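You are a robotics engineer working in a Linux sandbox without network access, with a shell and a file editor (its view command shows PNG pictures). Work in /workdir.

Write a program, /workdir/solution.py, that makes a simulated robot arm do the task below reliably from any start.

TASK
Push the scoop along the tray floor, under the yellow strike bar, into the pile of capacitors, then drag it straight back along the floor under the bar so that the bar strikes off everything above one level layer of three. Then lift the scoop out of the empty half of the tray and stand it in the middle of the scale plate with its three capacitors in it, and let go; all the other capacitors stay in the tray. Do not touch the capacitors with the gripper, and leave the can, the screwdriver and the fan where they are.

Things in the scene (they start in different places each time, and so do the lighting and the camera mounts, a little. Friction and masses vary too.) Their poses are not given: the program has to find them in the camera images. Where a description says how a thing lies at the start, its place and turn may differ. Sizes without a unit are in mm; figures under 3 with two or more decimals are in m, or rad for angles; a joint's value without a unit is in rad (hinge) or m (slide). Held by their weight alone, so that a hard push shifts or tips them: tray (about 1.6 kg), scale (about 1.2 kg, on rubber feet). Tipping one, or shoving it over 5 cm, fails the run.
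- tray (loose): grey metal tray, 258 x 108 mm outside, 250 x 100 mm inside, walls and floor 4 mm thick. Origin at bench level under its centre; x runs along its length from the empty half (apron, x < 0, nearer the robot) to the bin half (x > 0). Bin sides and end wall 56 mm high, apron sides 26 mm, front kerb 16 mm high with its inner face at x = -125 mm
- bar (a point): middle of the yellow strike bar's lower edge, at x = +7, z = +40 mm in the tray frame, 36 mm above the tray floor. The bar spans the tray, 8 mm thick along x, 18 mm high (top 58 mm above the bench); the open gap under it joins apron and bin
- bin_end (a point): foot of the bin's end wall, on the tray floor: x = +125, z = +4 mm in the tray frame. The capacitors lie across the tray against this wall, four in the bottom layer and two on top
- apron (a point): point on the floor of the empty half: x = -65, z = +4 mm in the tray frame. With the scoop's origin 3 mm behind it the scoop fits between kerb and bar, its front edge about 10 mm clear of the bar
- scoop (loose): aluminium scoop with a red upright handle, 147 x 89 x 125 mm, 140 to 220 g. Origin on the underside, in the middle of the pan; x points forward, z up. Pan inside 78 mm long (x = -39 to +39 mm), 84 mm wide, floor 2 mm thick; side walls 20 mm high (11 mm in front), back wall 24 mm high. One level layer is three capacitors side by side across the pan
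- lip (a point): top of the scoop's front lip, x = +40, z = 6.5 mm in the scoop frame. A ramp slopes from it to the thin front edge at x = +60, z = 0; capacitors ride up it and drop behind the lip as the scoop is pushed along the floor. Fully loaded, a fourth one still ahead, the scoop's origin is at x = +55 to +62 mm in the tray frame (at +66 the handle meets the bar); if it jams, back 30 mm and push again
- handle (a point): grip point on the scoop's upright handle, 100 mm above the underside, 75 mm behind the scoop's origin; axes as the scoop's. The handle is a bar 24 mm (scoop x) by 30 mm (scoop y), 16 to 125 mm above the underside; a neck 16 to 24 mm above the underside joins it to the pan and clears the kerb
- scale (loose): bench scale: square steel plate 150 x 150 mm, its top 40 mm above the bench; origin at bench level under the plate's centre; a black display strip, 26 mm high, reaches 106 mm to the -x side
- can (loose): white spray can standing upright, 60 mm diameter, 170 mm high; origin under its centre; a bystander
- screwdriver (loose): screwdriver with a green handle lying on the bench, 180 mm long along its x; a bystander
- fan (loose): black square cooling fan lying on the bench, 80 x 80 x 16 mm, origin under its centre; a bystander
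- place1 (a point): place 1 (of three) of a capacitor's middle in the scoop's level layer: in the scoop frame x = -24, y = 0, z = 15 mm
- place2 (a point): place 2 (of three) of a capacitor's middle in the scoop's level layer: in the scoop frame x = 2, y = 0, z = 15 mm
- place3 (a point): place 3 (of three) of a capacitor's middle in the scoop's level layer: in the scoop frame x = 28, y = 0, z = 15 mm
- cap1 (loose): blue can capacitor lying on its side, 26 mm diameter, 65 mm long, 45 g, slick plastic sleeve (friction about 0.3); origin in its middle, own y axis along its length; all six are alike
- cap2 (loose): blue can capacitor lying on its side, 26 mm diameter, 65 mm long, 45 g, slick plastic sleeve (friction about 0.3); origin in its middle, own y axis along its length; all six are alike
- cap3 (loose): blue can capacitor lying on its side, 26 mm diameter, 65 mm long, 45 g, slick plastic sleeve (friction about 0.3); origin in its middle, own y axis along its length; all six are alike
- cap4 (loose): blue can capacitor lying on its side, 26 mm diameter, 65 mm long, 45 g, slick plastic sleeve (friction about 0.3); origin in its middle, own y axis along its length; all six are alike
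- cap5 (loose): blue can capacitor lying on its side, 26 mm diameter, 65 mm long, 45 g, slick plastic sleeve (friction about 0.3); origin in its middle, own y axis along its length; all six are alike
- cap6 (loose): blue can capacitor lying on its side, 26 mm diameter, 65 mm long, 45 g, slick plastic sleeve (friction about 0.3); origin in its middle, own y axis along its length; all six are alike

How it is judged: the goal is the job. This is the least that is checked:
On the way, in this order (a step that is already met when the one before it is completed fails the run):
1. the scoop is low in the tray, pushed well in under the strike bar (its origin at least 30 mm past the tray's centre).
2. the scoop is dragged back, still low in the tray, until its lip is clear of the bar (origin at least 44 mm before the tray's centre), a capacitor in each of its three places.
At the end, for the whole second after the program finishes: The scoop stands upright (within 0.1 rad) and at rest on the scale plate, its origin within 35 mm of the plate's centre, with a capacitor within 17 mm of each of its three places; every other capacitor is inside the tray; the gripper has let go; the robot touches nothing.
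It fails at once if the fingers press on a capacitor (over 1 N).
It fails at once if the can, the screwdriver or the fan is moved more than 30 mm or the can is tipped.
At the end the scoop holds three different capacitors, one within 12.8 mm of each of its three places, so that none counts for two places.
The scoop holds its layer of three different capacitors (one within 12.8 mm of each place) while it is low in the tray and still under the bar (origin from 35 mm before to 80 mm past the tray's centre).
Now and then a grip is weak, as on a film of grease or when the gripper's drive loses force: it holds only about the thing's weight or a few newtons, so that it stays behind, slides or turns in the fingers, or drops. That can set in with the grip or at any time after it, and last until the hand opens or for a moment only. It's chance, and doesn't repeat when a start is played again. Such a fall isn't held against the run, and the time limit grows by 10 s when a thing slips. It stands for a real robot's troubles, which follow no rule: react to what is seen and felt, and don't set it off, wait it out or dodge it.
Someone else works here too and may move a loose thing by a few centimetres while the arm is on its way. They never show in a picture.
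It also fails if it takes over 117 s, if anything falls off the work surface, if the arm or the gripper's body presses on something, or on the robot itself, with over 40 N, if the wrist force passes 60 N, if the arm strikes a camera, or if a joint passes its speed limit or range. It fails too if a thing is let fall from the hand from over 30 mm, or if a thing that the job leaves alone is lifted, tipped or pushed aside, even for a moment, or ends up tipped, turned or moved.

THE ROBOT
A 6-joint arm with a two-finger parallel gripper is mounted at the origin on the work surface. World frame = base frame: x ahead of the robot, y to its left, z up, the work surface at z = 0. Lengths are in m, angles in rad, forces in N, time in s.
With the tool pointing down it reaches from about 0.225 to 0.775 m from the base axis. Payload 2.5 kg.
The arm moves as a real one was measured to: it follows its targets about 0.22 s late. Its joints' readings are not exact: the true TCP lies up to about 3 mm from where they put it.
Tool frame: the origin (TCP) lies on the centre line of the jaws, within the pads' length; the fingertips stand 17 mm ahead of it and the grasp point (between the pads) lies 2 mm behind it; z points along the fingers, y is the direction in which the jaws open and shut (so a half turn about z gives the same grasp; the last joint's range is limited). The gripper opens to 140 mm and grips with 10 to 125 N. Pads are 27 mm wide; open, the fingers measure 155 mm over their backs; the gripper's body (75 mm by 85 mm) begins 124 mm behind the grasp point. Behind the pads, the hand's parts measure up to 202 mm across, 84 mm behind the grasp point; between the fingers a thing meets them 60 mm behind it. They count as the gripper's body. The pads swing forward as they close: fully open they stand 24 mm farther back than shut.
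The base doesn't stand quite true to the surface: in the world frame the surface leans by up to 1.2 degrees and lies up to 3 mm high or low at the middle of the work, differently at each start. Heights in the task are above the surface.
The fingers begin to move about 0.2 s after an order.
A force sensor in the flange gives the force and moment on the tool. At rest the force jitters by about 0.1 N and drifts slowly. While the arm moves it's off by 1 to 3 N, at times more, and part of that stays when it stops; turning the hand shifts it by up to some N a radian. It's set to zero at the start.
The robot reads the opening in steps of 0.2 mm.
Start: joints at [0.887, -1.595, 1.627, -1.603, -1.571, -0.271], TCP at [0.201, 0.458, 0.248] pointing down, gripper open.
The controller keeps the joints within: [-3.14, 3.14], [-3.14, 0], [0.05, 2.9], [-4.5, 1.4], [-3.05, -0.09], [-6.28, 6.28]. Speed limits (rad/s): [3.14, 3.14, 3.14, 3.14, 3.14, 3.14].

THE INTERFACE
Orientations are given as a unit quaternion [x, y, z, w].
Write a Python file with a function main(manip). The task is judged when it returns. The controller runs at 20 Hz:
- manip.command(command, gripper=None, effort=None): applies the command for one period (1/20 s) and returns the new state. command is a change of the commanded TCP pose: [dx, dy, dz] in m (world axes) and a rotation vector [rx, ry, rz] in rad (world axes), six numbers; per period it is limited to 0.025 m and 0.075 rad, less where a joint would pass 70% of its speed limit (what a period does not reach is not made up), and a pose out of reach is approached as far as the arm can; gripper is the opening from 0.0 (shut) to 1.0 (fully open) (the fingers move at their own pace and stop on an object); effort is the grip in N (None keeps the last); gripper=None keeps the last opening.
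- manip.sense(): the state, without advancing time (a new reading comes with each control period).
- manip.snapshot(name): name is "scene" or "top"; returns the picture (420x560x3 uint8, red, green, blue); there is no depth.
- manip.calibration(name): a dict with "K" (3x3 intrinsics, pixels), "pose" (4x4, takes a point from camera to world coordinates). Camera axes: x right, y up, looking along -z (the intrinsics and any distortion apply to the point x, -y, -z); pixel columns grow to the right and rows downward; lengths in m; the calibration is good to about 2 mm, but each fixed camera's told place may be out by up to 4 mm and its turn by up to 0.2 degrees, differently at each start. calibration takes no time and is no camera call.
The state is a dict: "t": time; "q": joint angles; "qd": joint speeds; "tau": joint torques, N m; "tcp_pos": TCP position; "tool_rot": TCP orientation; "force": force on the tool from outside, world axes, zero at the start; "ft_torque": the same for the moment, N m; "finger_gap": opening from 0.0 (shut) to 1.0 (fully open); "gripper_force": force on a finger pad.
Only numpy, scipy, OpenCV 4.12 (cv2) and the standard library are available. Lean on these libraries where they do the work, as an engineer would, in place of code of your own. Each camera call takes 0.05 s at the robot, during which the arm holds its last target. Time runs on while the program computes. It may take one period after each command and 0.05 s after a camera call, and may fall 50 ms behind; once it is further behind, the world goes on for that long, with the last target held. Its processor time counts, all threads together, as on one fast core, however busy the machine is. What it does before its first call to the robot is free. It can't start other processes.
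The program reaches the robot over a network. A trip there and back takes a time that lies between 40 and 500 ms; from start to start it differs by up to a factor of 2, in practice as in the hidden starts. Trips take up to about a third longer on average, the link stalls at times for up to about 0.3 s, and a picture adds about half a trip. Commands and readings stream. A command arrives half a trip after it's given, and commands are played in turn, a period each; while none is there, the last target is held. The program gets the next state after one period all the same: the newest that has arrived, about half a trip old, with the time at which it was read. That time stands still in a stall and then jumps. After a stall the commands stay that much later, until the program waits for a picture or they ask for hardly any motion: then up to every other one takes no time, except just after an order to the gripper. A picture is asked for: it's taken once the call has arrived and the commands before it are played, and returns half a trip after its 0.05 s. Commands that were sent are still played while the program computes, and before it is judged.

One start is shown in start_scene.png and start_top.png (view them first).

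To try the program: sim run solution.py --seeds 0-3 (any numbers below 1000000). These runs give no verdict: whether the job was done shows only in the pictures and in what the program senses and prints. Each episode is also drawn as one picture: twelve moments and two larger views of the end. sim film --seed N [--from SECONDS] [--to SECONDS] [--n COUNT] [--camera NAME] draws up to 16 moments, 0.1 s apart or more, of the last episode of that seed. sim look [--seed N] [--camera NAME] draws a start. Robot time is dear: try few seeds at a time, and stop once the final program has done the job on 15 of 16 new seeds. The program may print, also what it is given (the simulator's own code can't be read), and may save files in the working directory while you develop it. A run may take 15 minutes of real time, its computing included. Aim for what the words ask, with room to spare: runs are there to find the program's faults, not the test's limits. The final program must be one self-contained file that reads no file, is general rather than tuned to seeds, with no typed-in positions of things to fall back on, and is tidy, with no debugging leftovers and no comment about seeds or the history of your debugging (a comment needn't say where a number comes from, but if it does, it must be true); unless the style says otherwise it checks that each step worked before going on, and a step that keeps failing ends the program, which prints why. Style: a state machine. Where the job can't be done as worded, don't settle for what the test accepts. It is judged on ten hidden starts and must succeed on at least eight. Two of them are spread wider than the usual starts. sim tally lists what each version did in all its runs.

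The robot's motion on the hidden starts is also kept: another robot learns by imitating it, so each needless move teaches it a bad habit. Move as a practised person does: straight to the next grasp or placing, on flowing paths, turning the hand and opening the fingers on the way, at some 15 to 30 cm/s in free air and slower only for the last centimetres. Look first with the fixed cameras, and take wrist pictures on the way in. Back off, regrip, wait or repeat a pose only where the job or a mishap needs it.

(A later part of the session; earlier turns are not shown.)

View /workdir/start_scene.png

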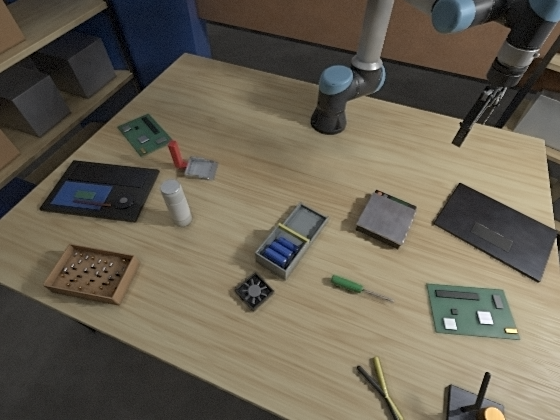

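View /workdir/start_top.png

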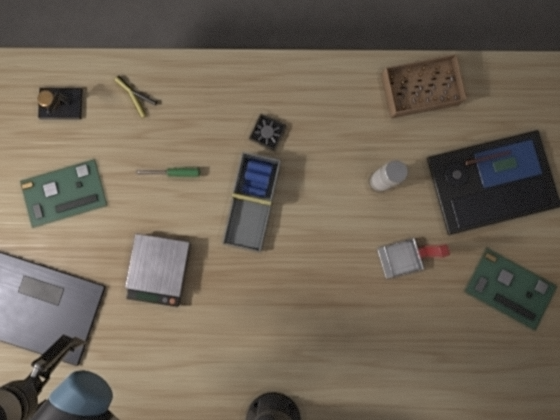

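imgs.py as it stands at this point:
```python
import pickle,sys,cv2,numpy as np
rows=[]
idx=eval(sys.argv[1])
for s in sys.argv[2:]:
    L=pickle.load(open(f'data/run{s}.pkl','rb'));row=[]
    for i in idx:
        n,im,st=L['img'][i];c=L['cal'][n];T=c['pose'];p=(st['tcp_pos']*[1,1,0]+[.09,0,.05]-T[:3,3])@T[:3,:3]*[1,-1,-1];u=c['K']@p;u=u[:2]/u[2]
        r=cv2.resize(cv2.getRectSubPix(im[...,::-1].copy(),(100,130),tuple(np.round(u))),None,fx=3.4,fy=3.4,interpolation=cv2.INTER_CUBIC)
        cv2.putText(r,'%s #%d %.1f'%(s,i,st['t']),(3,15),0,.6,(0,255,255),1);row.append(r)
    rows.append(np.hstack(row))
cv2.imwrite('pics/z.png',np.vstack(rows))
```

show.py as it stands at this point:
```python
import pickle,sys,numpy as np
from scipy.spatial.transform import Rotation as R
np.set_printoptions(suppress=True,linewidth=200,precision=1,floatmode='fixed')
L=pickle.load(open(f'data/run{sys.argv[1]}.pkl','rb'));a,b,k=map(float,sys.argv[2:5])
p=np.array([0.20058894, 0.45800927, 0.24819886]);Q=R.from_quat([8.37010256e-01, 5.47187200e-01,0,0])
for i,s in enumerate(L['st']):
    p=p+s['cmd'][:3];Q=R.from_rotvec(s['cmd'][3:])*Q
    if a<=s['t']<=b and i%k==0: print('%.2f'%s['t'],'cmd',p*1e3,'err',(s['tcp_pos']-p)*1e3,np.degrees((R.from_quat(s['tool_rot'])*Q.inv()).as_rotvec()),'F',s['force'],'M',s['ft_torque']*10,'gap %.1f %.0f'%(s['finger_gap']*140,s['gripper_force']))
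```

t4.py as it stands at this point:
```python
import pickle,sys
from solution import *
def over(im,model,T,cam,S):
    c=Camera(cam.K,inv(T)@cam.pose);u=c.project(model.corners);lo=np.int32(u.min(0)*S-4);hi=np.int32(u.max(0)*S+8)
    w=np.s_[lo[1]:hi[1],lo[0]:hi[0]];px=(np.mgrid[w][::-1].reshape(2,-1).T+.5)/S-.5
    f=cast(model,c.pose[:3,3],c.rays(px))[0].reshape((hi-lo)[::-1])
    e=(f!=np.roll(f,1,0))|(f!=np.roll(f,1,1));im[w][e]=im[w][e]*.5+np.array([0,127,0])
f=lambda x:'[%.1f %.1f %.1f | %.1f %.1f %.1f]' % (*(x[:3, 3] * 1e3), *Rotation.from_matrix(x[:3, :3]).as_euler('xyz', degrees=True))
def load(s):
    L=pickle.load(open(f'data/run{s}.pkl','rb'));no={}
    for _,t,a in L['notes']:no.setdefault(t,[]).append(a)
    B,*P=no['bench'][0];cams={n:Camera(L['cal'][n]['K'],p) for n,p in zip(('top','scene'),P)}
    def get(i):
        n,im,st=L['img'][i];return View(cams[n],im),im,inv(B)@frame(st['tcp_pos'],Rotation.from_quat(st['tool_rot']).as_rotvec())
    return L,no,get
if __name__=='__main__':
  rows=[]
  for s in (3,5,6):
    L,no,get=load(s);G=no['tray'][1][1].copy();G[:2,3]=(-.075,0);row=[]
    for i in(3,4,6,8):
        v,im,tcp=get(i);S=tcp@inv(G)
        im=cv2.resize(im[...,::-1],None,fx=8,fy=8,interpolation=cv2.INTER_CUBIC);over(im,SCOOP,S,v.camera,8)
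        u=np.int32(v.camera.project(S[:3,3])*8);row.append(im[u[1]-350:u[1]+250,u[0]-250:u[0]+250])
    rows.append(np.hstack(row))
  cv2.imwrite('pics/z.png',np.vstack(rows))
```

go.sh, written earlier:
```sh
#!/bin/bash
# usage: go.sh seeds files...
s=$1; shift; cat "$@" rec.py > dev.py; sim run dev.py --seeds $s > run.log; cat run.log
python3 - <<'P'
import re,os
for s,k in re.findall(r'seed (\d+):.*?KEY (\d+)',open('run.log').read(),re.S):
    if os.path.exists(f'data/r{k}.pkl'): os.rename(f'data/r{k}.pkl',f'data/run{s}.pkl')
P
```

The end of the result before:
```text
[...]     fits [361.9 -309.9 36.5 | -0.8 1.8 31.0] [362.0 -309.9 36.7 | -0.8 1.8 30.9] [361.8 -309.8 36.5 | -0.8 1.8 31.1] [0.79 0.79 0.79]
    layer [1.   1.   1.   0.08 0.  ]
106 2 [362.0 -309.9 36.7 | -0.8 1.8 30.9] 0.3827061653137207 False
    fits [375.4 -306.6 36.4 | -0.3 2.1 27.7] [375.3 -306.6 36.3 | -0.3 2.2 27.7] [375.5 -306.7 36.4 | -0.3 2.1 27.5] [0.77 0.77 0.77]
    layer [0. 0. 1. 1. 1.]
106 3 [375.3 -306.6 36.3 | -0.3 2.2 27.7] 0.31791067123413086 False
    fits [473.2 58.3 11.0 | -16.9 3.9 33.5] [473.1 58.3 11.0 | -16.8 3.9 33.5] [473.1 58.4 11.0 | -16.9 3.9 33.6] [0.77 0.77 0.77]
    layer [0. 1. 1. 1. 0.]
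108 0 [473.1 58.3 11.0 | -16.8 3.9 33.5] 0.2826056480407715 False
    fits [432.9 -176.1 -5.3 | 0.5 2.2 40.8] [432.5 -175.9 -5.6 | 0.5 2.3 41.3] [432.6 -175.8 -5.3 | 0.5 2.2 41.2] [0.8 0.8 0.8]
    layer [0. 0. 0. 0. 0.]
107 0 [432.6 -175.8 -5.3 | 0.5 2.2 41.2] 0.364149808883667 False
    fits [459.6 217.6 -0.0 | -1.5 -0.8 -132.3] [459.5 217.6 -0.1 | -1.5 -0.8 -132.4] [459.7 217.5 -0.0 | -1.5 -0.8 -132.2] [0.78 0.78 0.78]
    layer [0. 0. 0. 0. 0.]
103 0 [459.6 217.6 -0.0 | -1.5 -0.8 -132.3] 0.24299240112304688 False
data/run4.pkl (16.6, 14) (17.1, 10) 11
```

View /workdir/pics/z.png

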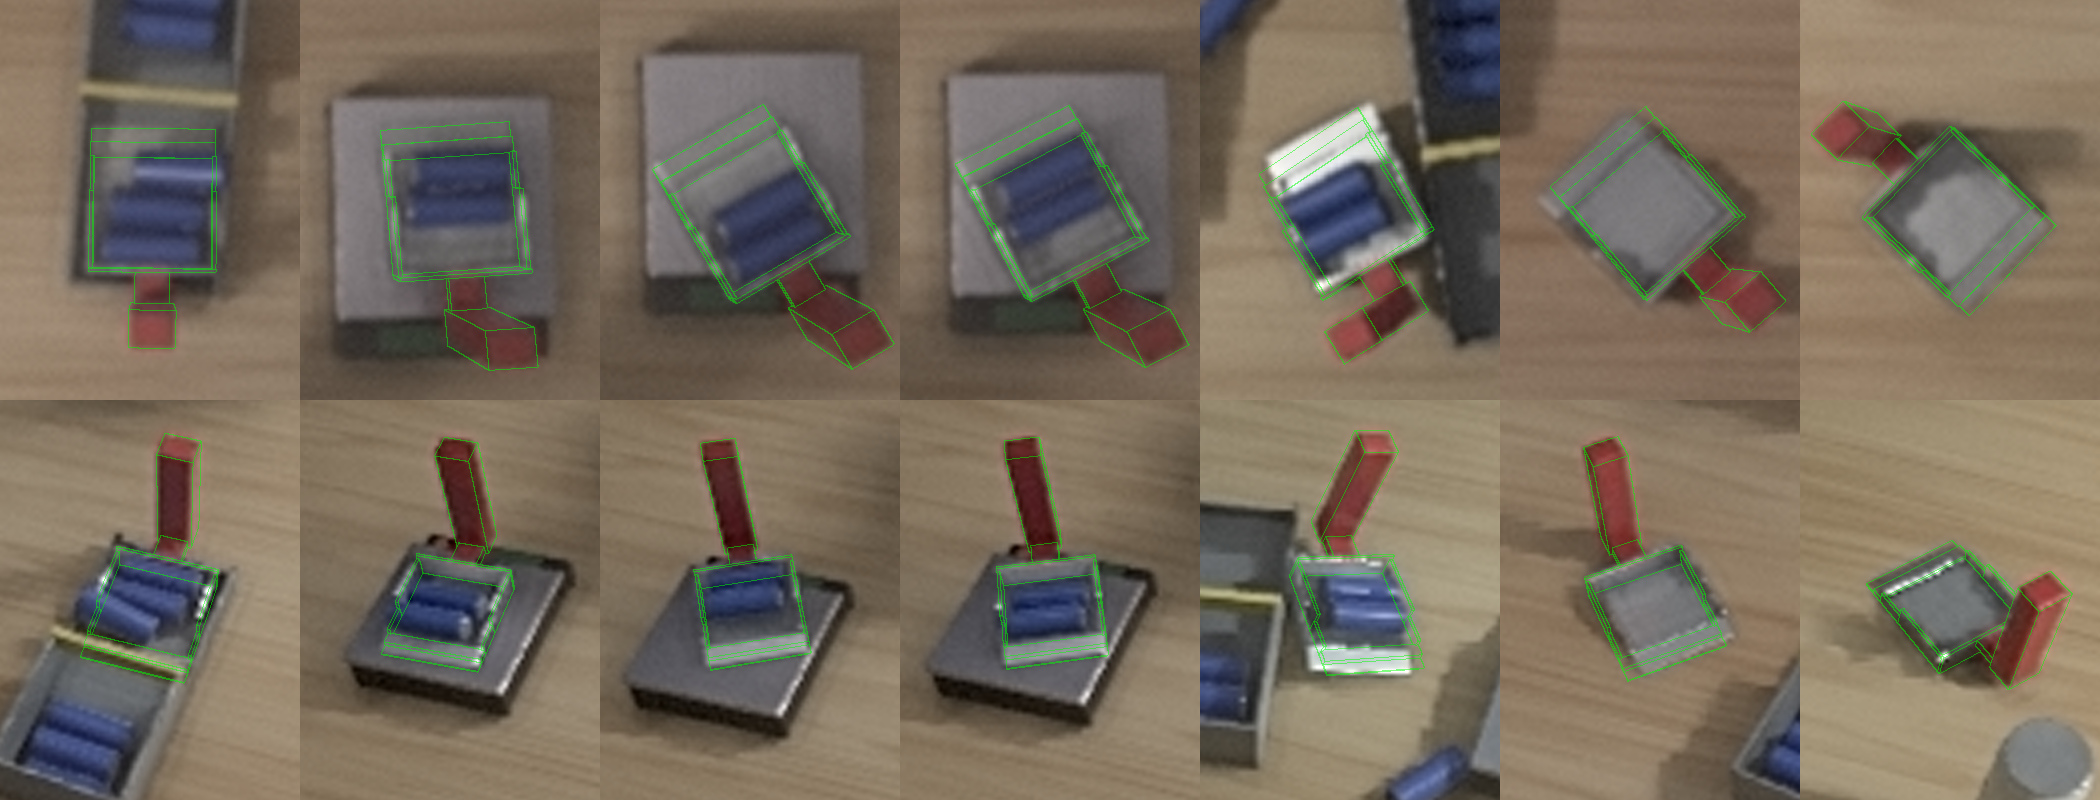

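```bash
cd /workdir; echo "ROW_OF_FIVE=.047" > hk.py; ./go.sh 0-2 solution.py hk.py | grep -e seed -e peaks -e jam -e shoved -e layer -e 'The sc' -e Stopped -e Error -e File; python3 imgs.py 'range(5,9)' 0 1 2
```

View /workdir/pics/z.png

```text
seed 0: ran (36.88 s, 0.89 s of it while the program computed)
  peaks (forces smoothed over 0.04 s; joint_speed as a share of its limit): {'wrist_N': 16.77, 'joint_speed': 0.3}
    15.85 jam [0.0324 0.035  0.0364] 0.0531
    The scoop has jammed.
    18.12 shoved [561.9 -102.1 0.0 | 0.0 0.0 -16.9] 0.0126
    21.12 jam [0.0376 0.0377 0.0379] 0.0483
    The scoop has jammed.
    23.23 shoved [569.9 -104.2 0.0 | 0.0 0.0 -17.5] 0.0209
    25.28 jam [0.0382 0.039  0.0402] 0.0436
    The scoop has jammed.
    27.32 shoved [573.7 -105.7 0.0 | 0.0 0.0 -17.6] 0.025
    29.27 jam [0.0385 0.0394 0.0403] 0.0442
    The scoop has jammed.
    31.43 shoved [578.1 -107.2 0.0 | 0.0 0.0 -17.8] 0.0297
    33.28 jam [0.0352 0.0376 0.0383] 0.0445
    The scoop has jammed.
    35.44 shoved [583.0 -108.5 0.0 | 0.0 0.0 -18.0] 0.0347
    Stopped: the step 'push' keeps failing
seed 1: ran (68.25 s, 1.29 s of it while the program computed)
  peaks (forces smoothed over 0.04 s; joint_speed as a share of its limit): {'wrist_N': 26.77, 'joint_speed': 0.31}
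    13.36 jam [0.0372 0.04   0.0417] 0.0531
    The scoop has jammed.
    15.37 shoved [517.5 95.3 0.0 | 0.0 0.0 15.2] 0.0161
    18.93 jam [] 0.057
    22.42 layer [1.     1.     1.     1.     0.2048]
    The scoop is short of a full layer.
    32.43 jam [] 0.057
    35.94 layer [1.     1.     1.     1.     0.3073]
    The scoop is short of a full layer.
    45.81 jam [] 0.057
    49.29 layer [1.     1.     1.     1.     0.4153]
    The scoop is short of a full layer.
    58.77 jam [] 0.057
    62.26 layer [1.     1.     1.     1.     0.3018]
    The scoop is short of a full layer.
    Stopped: the step 'push' keeps failing
seed 2: ran (40.84 s, 1.1 s of it while the program computed)
  peaks (forces smoothed over 0.04 s; joint_speed as a share of its limit): {'wrist_N': 36.29, 'joint_speed': 0.38}; upsets: ['scoop was moved 19 mm at 4.5 s']
    23.72 jam [0.0371 0.0393 0.041 ] 0.0531
    The scoop has jammed.
    25.73 shoved [506.4 0.1 0.0 | 0.0 0.0 -14.1] 0.0146
    28.52 jam [0.0421 0.0421 0.0422] 0.05
    31.91 layer [1. 1. 1. 1. 1.]
    39.43 layer [1. 1. 1. 1. 1.]
    The scoop stands on the scale with three capacitors.
seed 0 drawn, picture: /workdir/pics/film_60_0.png
seed 1 drawn, picture: /workdir/pics/film_60_1.png
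seed 2 drawn, picture: /workdir/pics/film_60_2.png
```

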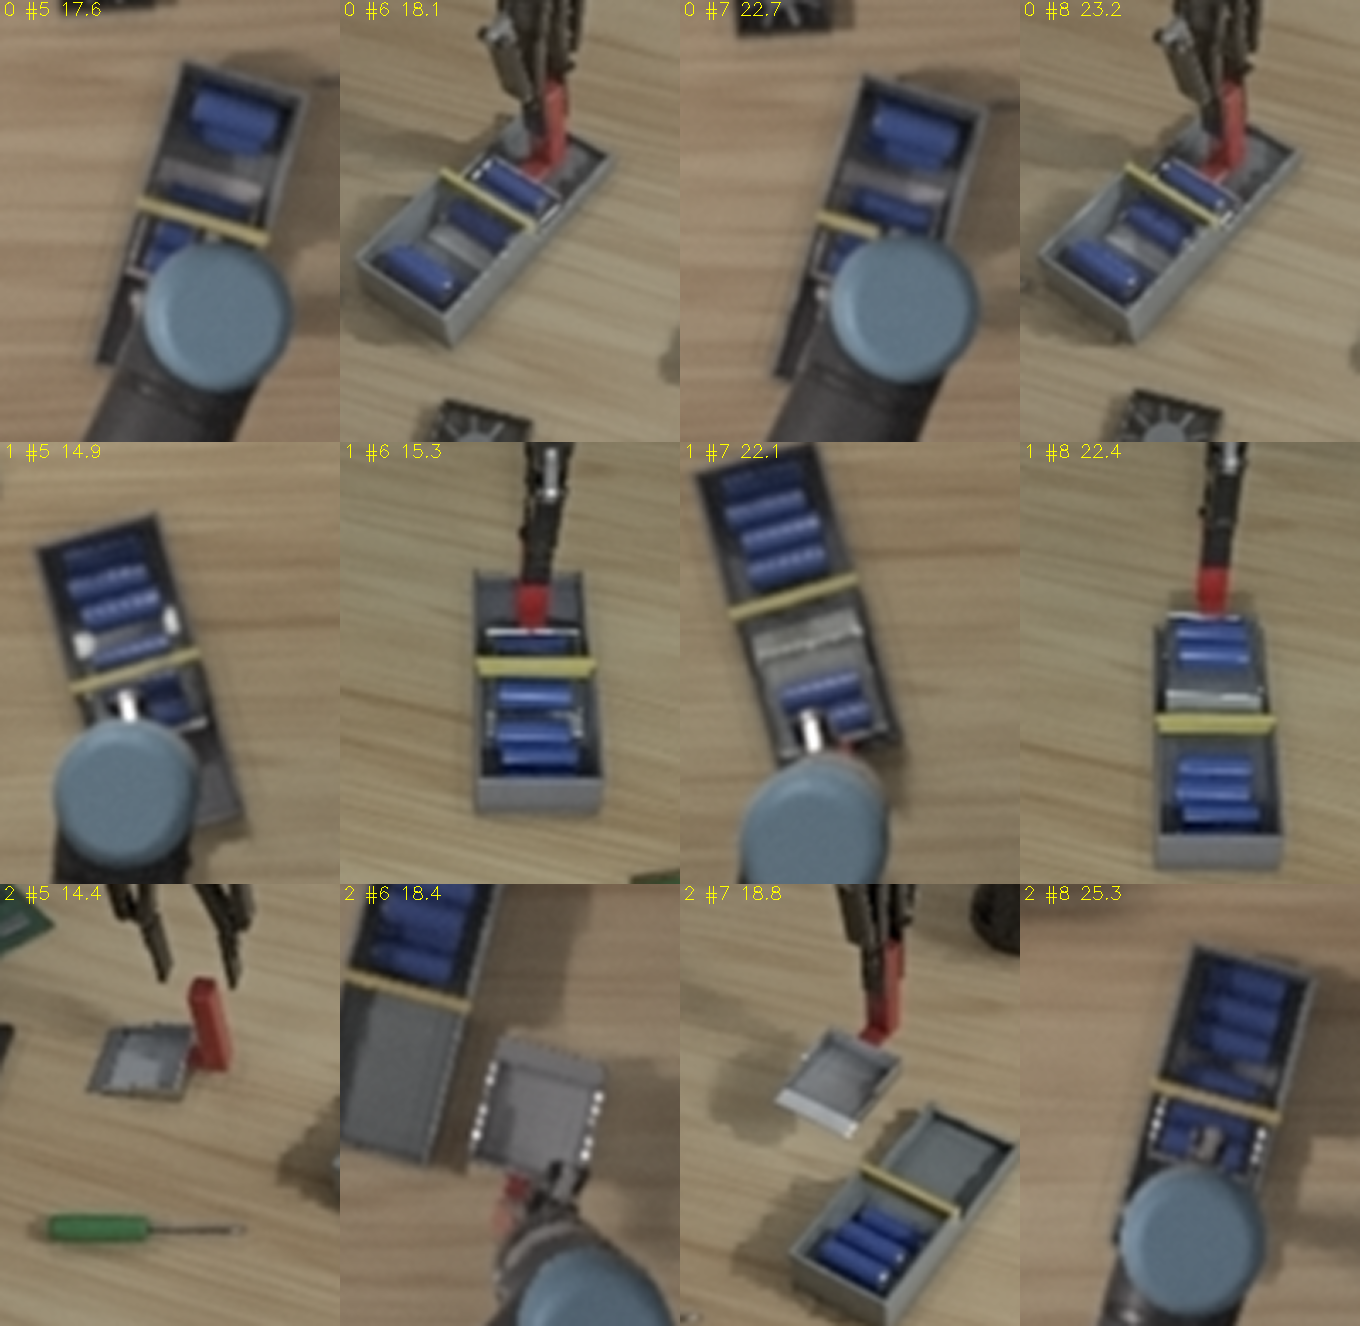

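```bash
cd /workdir; awk '/^seed 2: /,/lower_into/' run.log | cut -c1-170; python3 show.py 2 5.6 9 2 | cut -c1-160; cp data/run1.pkl data/run101.pkl; cat > t12.py <<'E'
from t4 import *
np.set_printoptions(precision=0,suppress=True,linewidth=200)
line=lattice(range(-56,57,2),(-10,0,10),(15,)).reshape(-1,3,3)
for s in list(range(2,24))+[101,106]:
    L,no,get=load(s);o=[]
    try: G=[a[1] for a in no['tray'] if len(a)>2][0]
    except: continue
    st=[(t,a[0]) for t,g,a in L['notes'] if g=='STATE']
    for i,(n,im,x) in enumerate(L['img']):
        name=[a for t,a in st if t<x['t']-.01][-1] if i>1 else ''
        if n=='scene' and name in('lift_out','carry_to_scale','verify'):
            v,_,tcp=get(i);S=tcp@inv(G) if name!='verify' else [a[1] for a in no['touch'] if np.ndim(a[1])==2][0]
            p=v.at(-v.tint[...,1],apply(S,line)).mean(1);o.append(2*(p>.5*np.percentile(p,80)).sum())
    print(s,np.array(o))
E
python3 t12.py
```

```text
seed 2: ran (40.84 s, 1.1 s of it while the program computed)
  peaks (forces smoothed over 0.04 s; joint_speed as a share of its limit): {'wrist_N': 36.29, 'joint_speed': 0.38}; upsets: ['scoop was moved 19 mm at 4.5 s']
  printed:
    KEY 4624249
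    0.00 STATE survey_bench
    0.73 scoop [493.8 -326.6 0.0 | 0.0 0.0 -84.0] 0.9616
    0.78 tray [493.9 -2.0 0.0 | 0.0 0.0 -15.0] 0.972
    0.78 scale [357.0 336.0 0.0 | 0.0 0.0 0.0] 0.9451
    0.78 can [696.0 294.0 0.0 | 0.0 0.0 -180.0] 0.9302
    0.92 bench [0.0 0.0 -4.6 | 1.1 -0.5 -0.0] [473.7 34.8 1245.6 | 4.4 -1.7 -89.2] [1130.1 202.3 878.6 | 36.6 1.0 108.9]
    0.92 start [493.9 -323.9 0.0 | 0.0 0.0 -82.6] [492.3 3.6 0.0 | 0.0 0.0 -14.0]
    0.92 STATE approach
    4.47 STATE check_scoop
    5.12 relook [511.0 -334.3 0.0 | 0.0 0.0 -81.0] 0.0199 [0.9475]
    5.12 STATE descend
    6.17 STATE grasp
    6.78 STATE carry_to_tray
    6.78 rooms [0.4039] 0.035
    7.88 STATE relocate
    Looking for the scoop.
    11.54 fits [513.4 -325.7 0.6 | -2.9 -1.9 -72.4] [513.6 -325.7 0.6 | -2.9 -1.9 -72.3] [513.7 -325.7 0.7 | -2.8 -1.9 -72.4] [0.8078 0.8073 0.8082]
    11.54 found [513.7 -325.7 0.7 | -2.8 -1.9 -72.4]
    11.71 found [508.7 -322.6 0.0 | 0.0 0.0 -79.1] [492.3 3.6 0.0 | 0.0 0.0 -14.0] [357.8 335.9 0.0 | 0.0 0.0 -3.5]
    11.71 spilt 0
    11.71 STATE approach
    13.82 STATE check_scoop
    14.41 relook [508.7 -323.6 0.0 | 0.0 0.0 -76.6] 0.0027 [0.9594]
    14.41 STATE descend
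    15.36 STATE grasp
    15.95 STATE carry_to_tray
    15.95 rooms [0.4041] 0.035
    18.79 grip 0.9912 0.9933 [ 0.008  0.012 -0.14 ]
    18.90 inhand [5.2 1.4 0.0 | -0.0 0.0 0.0] [0.2 0.5 -0.0 | -0.0 0.0 0.0] [6.5 2.7 0.0 | -0.0 0.0 0.0]
    18.97 tray [492.3 3.6 0.0 | 0.0 0.0 -14.0] [-80.2 -1.4 90.0 | 180.0 0.0 90.0] [0.9696]
    18.97 STATE lower_into_tray
5.63 cmd [ 498.0 -262.6  124.4] err [-13.8   9.2  25.7] [ 0.0  0.0 -1.5] F [-2.5 -1.2  0.4] M [-0.1  0.4 -0.2] gap 60.0 0
5.72 cmd [ 498.1 -262.3  111.4] err [-11.1   7.0  37.7] [ 0.0  0.0 -1.2] F [-1.8 -1.5  0.9] M [-0.1  0.3 -0.3] gap 60.0 0
5.83 cmd [ 498.2 -262.1   99.1] err [-6.8  3.7 46.1] [-0.0 -0.0 -0.7] F [-1.8 -1.3  1.0] M [-0.4 -0.2 -0.3] gap 60.0 0
5.93 cmd [ 498.3 -261.9   90.1] err [-3.6  1.3 47.8] [-0.0 -0.0 -0.4] F [-2.2 -2.4  0.2] M [-0.6 -0.4 -0.4] gap 60.0 0
6.03 cmd [ 498.4 -261.9   86.0] err [-1.7  0.1 41.7] [-0.0 -0.0 -0.2] F [-2.2 -1.1  1.0] M [-0.3 -0.2 -0.3] gap 60.0 0
6.13 cmd [ 498.4 -261.8   85.2] err [-0.7 -0.3 30.7] [-0.0 -0.0 -0.1] F [-1.8 -1.9  0.2] M [-0.3 -0.1 -0.3] gap 60.0 0
6.22 cmd [ 498.4 -261.8   85.2] err [-0.3 -0.3 20.3] [ 0.0  0.0 -0.0] F [-1.6 -1.5  0.1] M [-0.3 -0.1 -0.3] gap 60.0 0
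6.33 cmd [ 498.4 -261.8   85.2] err [-0.2 -0.2 10.4] [ 0.0  0.0 -0.0] F [-1.4 -1.5 -0.6] M [-0.3  0.0 -0.2] gap 60.0 0
6.43 cmd [ 498.4 -261.8   85.2] err [-0.1 -0.0  4.8] [ 0.0  0.0 -0.0] F [-1.8 -1.5 -0.1] M [-0.3  0.0 -0.3] gap 60.0 0
6.53 cmd [ 498.4 -261.8   85.2] err [-0.1 -0.0  2.1] [ 0.0  0.0 -0.0] F [-1.5 -1.9  0.0] M [-0.3  0.0 -0.4] gap 60.0 0
6.63 cmd [ 498.4 -261.8   85.2] err [-0.0  0.0  0.9] [ 0.0  0.0 -0.0] F [-2.3 -1.5 -0.1] M [-0.4 -0.0 -0.3] gap 56.0 0
6.73 cmd [ 498.4 -261.8   85.2] err [-0.0  0.0  0.4] [ 0.0  0.0 -0.0] F [-1.8 -1.6  0.0] M [-0.2  0.0 -0.3] gap 31.5 0
6.83 cmd [ 498.4 -261.8   85.4] err [ 0.3 -0.3  0.5] [-0.1 -0.1  0.0] F [-2.2 -1.2  7.0] M [-0.2  1.9 -0.3] gap 23.2 40
6.93 cmd [ 498.3 -261.9   88.2] err [ 0.3 -0.2 -2.3] [-0.1 -0.1  0.0] F [-2.3 -1.1  7.4] M [ 0.5  2.9 -0.3] gap 23.2 40
7.03 cmd [ 498.3 -262.1   97.1] err [  0.4  -0.1 -11.5] [-0.1 -0.1  0.0] F [-1.4 -2.4  2.1] M [-4.4 -1.8 -0.2] gap 23.7 22
7.13 cmd [ 498.1 -262.4  112.4] err [  0.4   0.3 -26.9] [-0.0 -0.0 -0.0] F [-1.7 -2.4  1.0] M [-4.8 -1.1 -0.2] gap 23.9 9
7.23 cmd [ 497.6 -262.3  129.9] err [  0.7   0.4 -43.9] [-0.0  0.0 -0.1] F [-2.2 -2.0 -0.9] M [-0.6 -0.1 -0.4] gap 23.9 9
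7.33 cmd [ 493.9 -259.1  144.5] err [  4.2  -2.8 -55.9] [ 0.0  0.1 -1.5] F [-2.3 -1.5 -1.7] M [-1.1 -0.1 -0.3] gap 23.9 8
7.43 cmd [ 483.6 -249.0  152.8] err [ 14.5 -13.0 -56.1] [ 0.1  0.1 -5.3] F [-1.7 -2.0 -1.3] M [-0.5  0.1 -0.3] gap 23.9 7
7.53 cmd [ 467.1 -232.6  155.3] err [ 31.0 -29.6 -46.3] [  0.1   0.2 -11.5] F [-1.3 -2.1 -1.2] M [-0.0 -0.1 -0.4] gap 23.7 7
7.63 cmd [ 448.3 -213.8  155.7] err [ 48.9 -48.0 -32.0] [  0.2   0.4 -18.2] F [-1.2 -2.3 -1.4] M [-1.8 -0.8 -0.4] gap 23.6 9
7.72 cmd [ 429.3 -194.8  155.8] err [ 64.5 -63.9 -19.8] [  0.2   0.4 -24.1] F [-1.0 -3.1 -1.6] M [-1.8 -1.3 -0.5] gap 23.2 9
7.83 cmd [ 414.1 -179.7  156.0] err [ 70.3 -70.0  -9.5] [  0.2   0.5 -26.3] F [-0.9 -3.9  0.4] M [-1.2 -0.9 -0.2] gap 0.5 0
7.93 cmd [ 411.2 -176.8  156.0] err [ 59.6 -59.4  -4.0] [  0.2   0.4 -22.3] F [-1.6 -2.7  0.4] M [-0.9 -0.5 -0.3] gap 0.0 0
8.03 cmd [ 411.2 -176.8  156.0] err [ 43.1 -42.9  -1.2] [  0.1   0.3 -16.2] F [-1.1 -1.1  0.3] M [-0.5 -0.2 -0.2] gap 0.0 0
8.13 cmd [ 411.2 -176.8  156.0] err [ 25.8 -25.6   0.1] [ 0.1  0.2 -9.7] F [-1.3 -0.7  0.3] M [ 0.6  1.0 -0.1] gap 0.0 0
8.23 cmd [ 411.2 -176.8  156.0] err [ 12.6 -12.4   0.5] [ 0.0  0.1 -4.8] F [-1.9 -0.4  0.4] M [ 1.1  1.3 -0.2] gap 0.0 0
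8.32 cmd [ 411.2 -176.8  156.0] err [ 6.0 -5.9  0.4] [ 0.0  0.0 -2.3] F [-0.8 -0.7 -0.2] M [ 0.5  1.0 -0.1] gap 2.3 0
8.43 cmd [ 411.2 -176.8  156.0] err [ 2.4 -2.3  0.2] [-0.0  0.0 -0.9] F [-0.0 -1.4 -0.3] M [ 0.1  0.6 -0.1] gap 28.7 0
8.53 cmd [ 411.2 -176.8  156.2] err [ 1.0 -1.0 -0.1] [-0.0  0.0 -0.4] F [-0.5 -1.1  0.1] M [-0.0  0.3 -0.2] gap 53.6 0
8.62 cmd [ 411.2 -176.9  158.9] err [ 0.5 -0.4 -2.9] [-0.0 -0.0 -0.2] F [-0.5 -1.7 -0.1] M [-0.2  0.2 -0.2] gap 60.0 0
8.73 cmd [ 411.1 -177.0  167.9] err [  0.3   0.1 -11.9] [-0.0 -0.0 -0.1] F [-0.3 -1.6 -0.6] M [-0.2  0.2 -0.2] gap 60.0 0
8.83 cmd [ 411.0 -177.3  183.2] err [  0.3   0.4 -27.1] [ 0.0  0.0 -0.0] F [-0.2 -1.9 -0.1] M [-0.3  0.2 -0.2] gap 60.0 0
8.93 cmd [ 410.8 -177.7  201.0] err [  0.4   0.9 -44.4] [ 0.0  0.0 -0.0] F [ 0.1 -1.4 -0.8] M [-0.3  0.3 -0.1] gap 60.0 0
2 [78 80 82]
3 [80 80 80]
4 [76 76 76]
5 [72 82 82 84]
6 [76 58 58]
7 [78 78 76]
8 [78]
9 [82 86 82]
10 [78 78 78]
11 [80 82 82]
12 [80 82 80]
13 [80 82 80]
14 [82 80 82]
15 [82 84 84]
16 [82 82 84]
17 [80 82 82]
18 [82 82 82]
19 [80 80 82]
20 [80 78 80]
21 [78 78 80]
22 [76 78 80]
23 [76 80 78]
101 [60 62 64 62]
106 [76 58 58]
```

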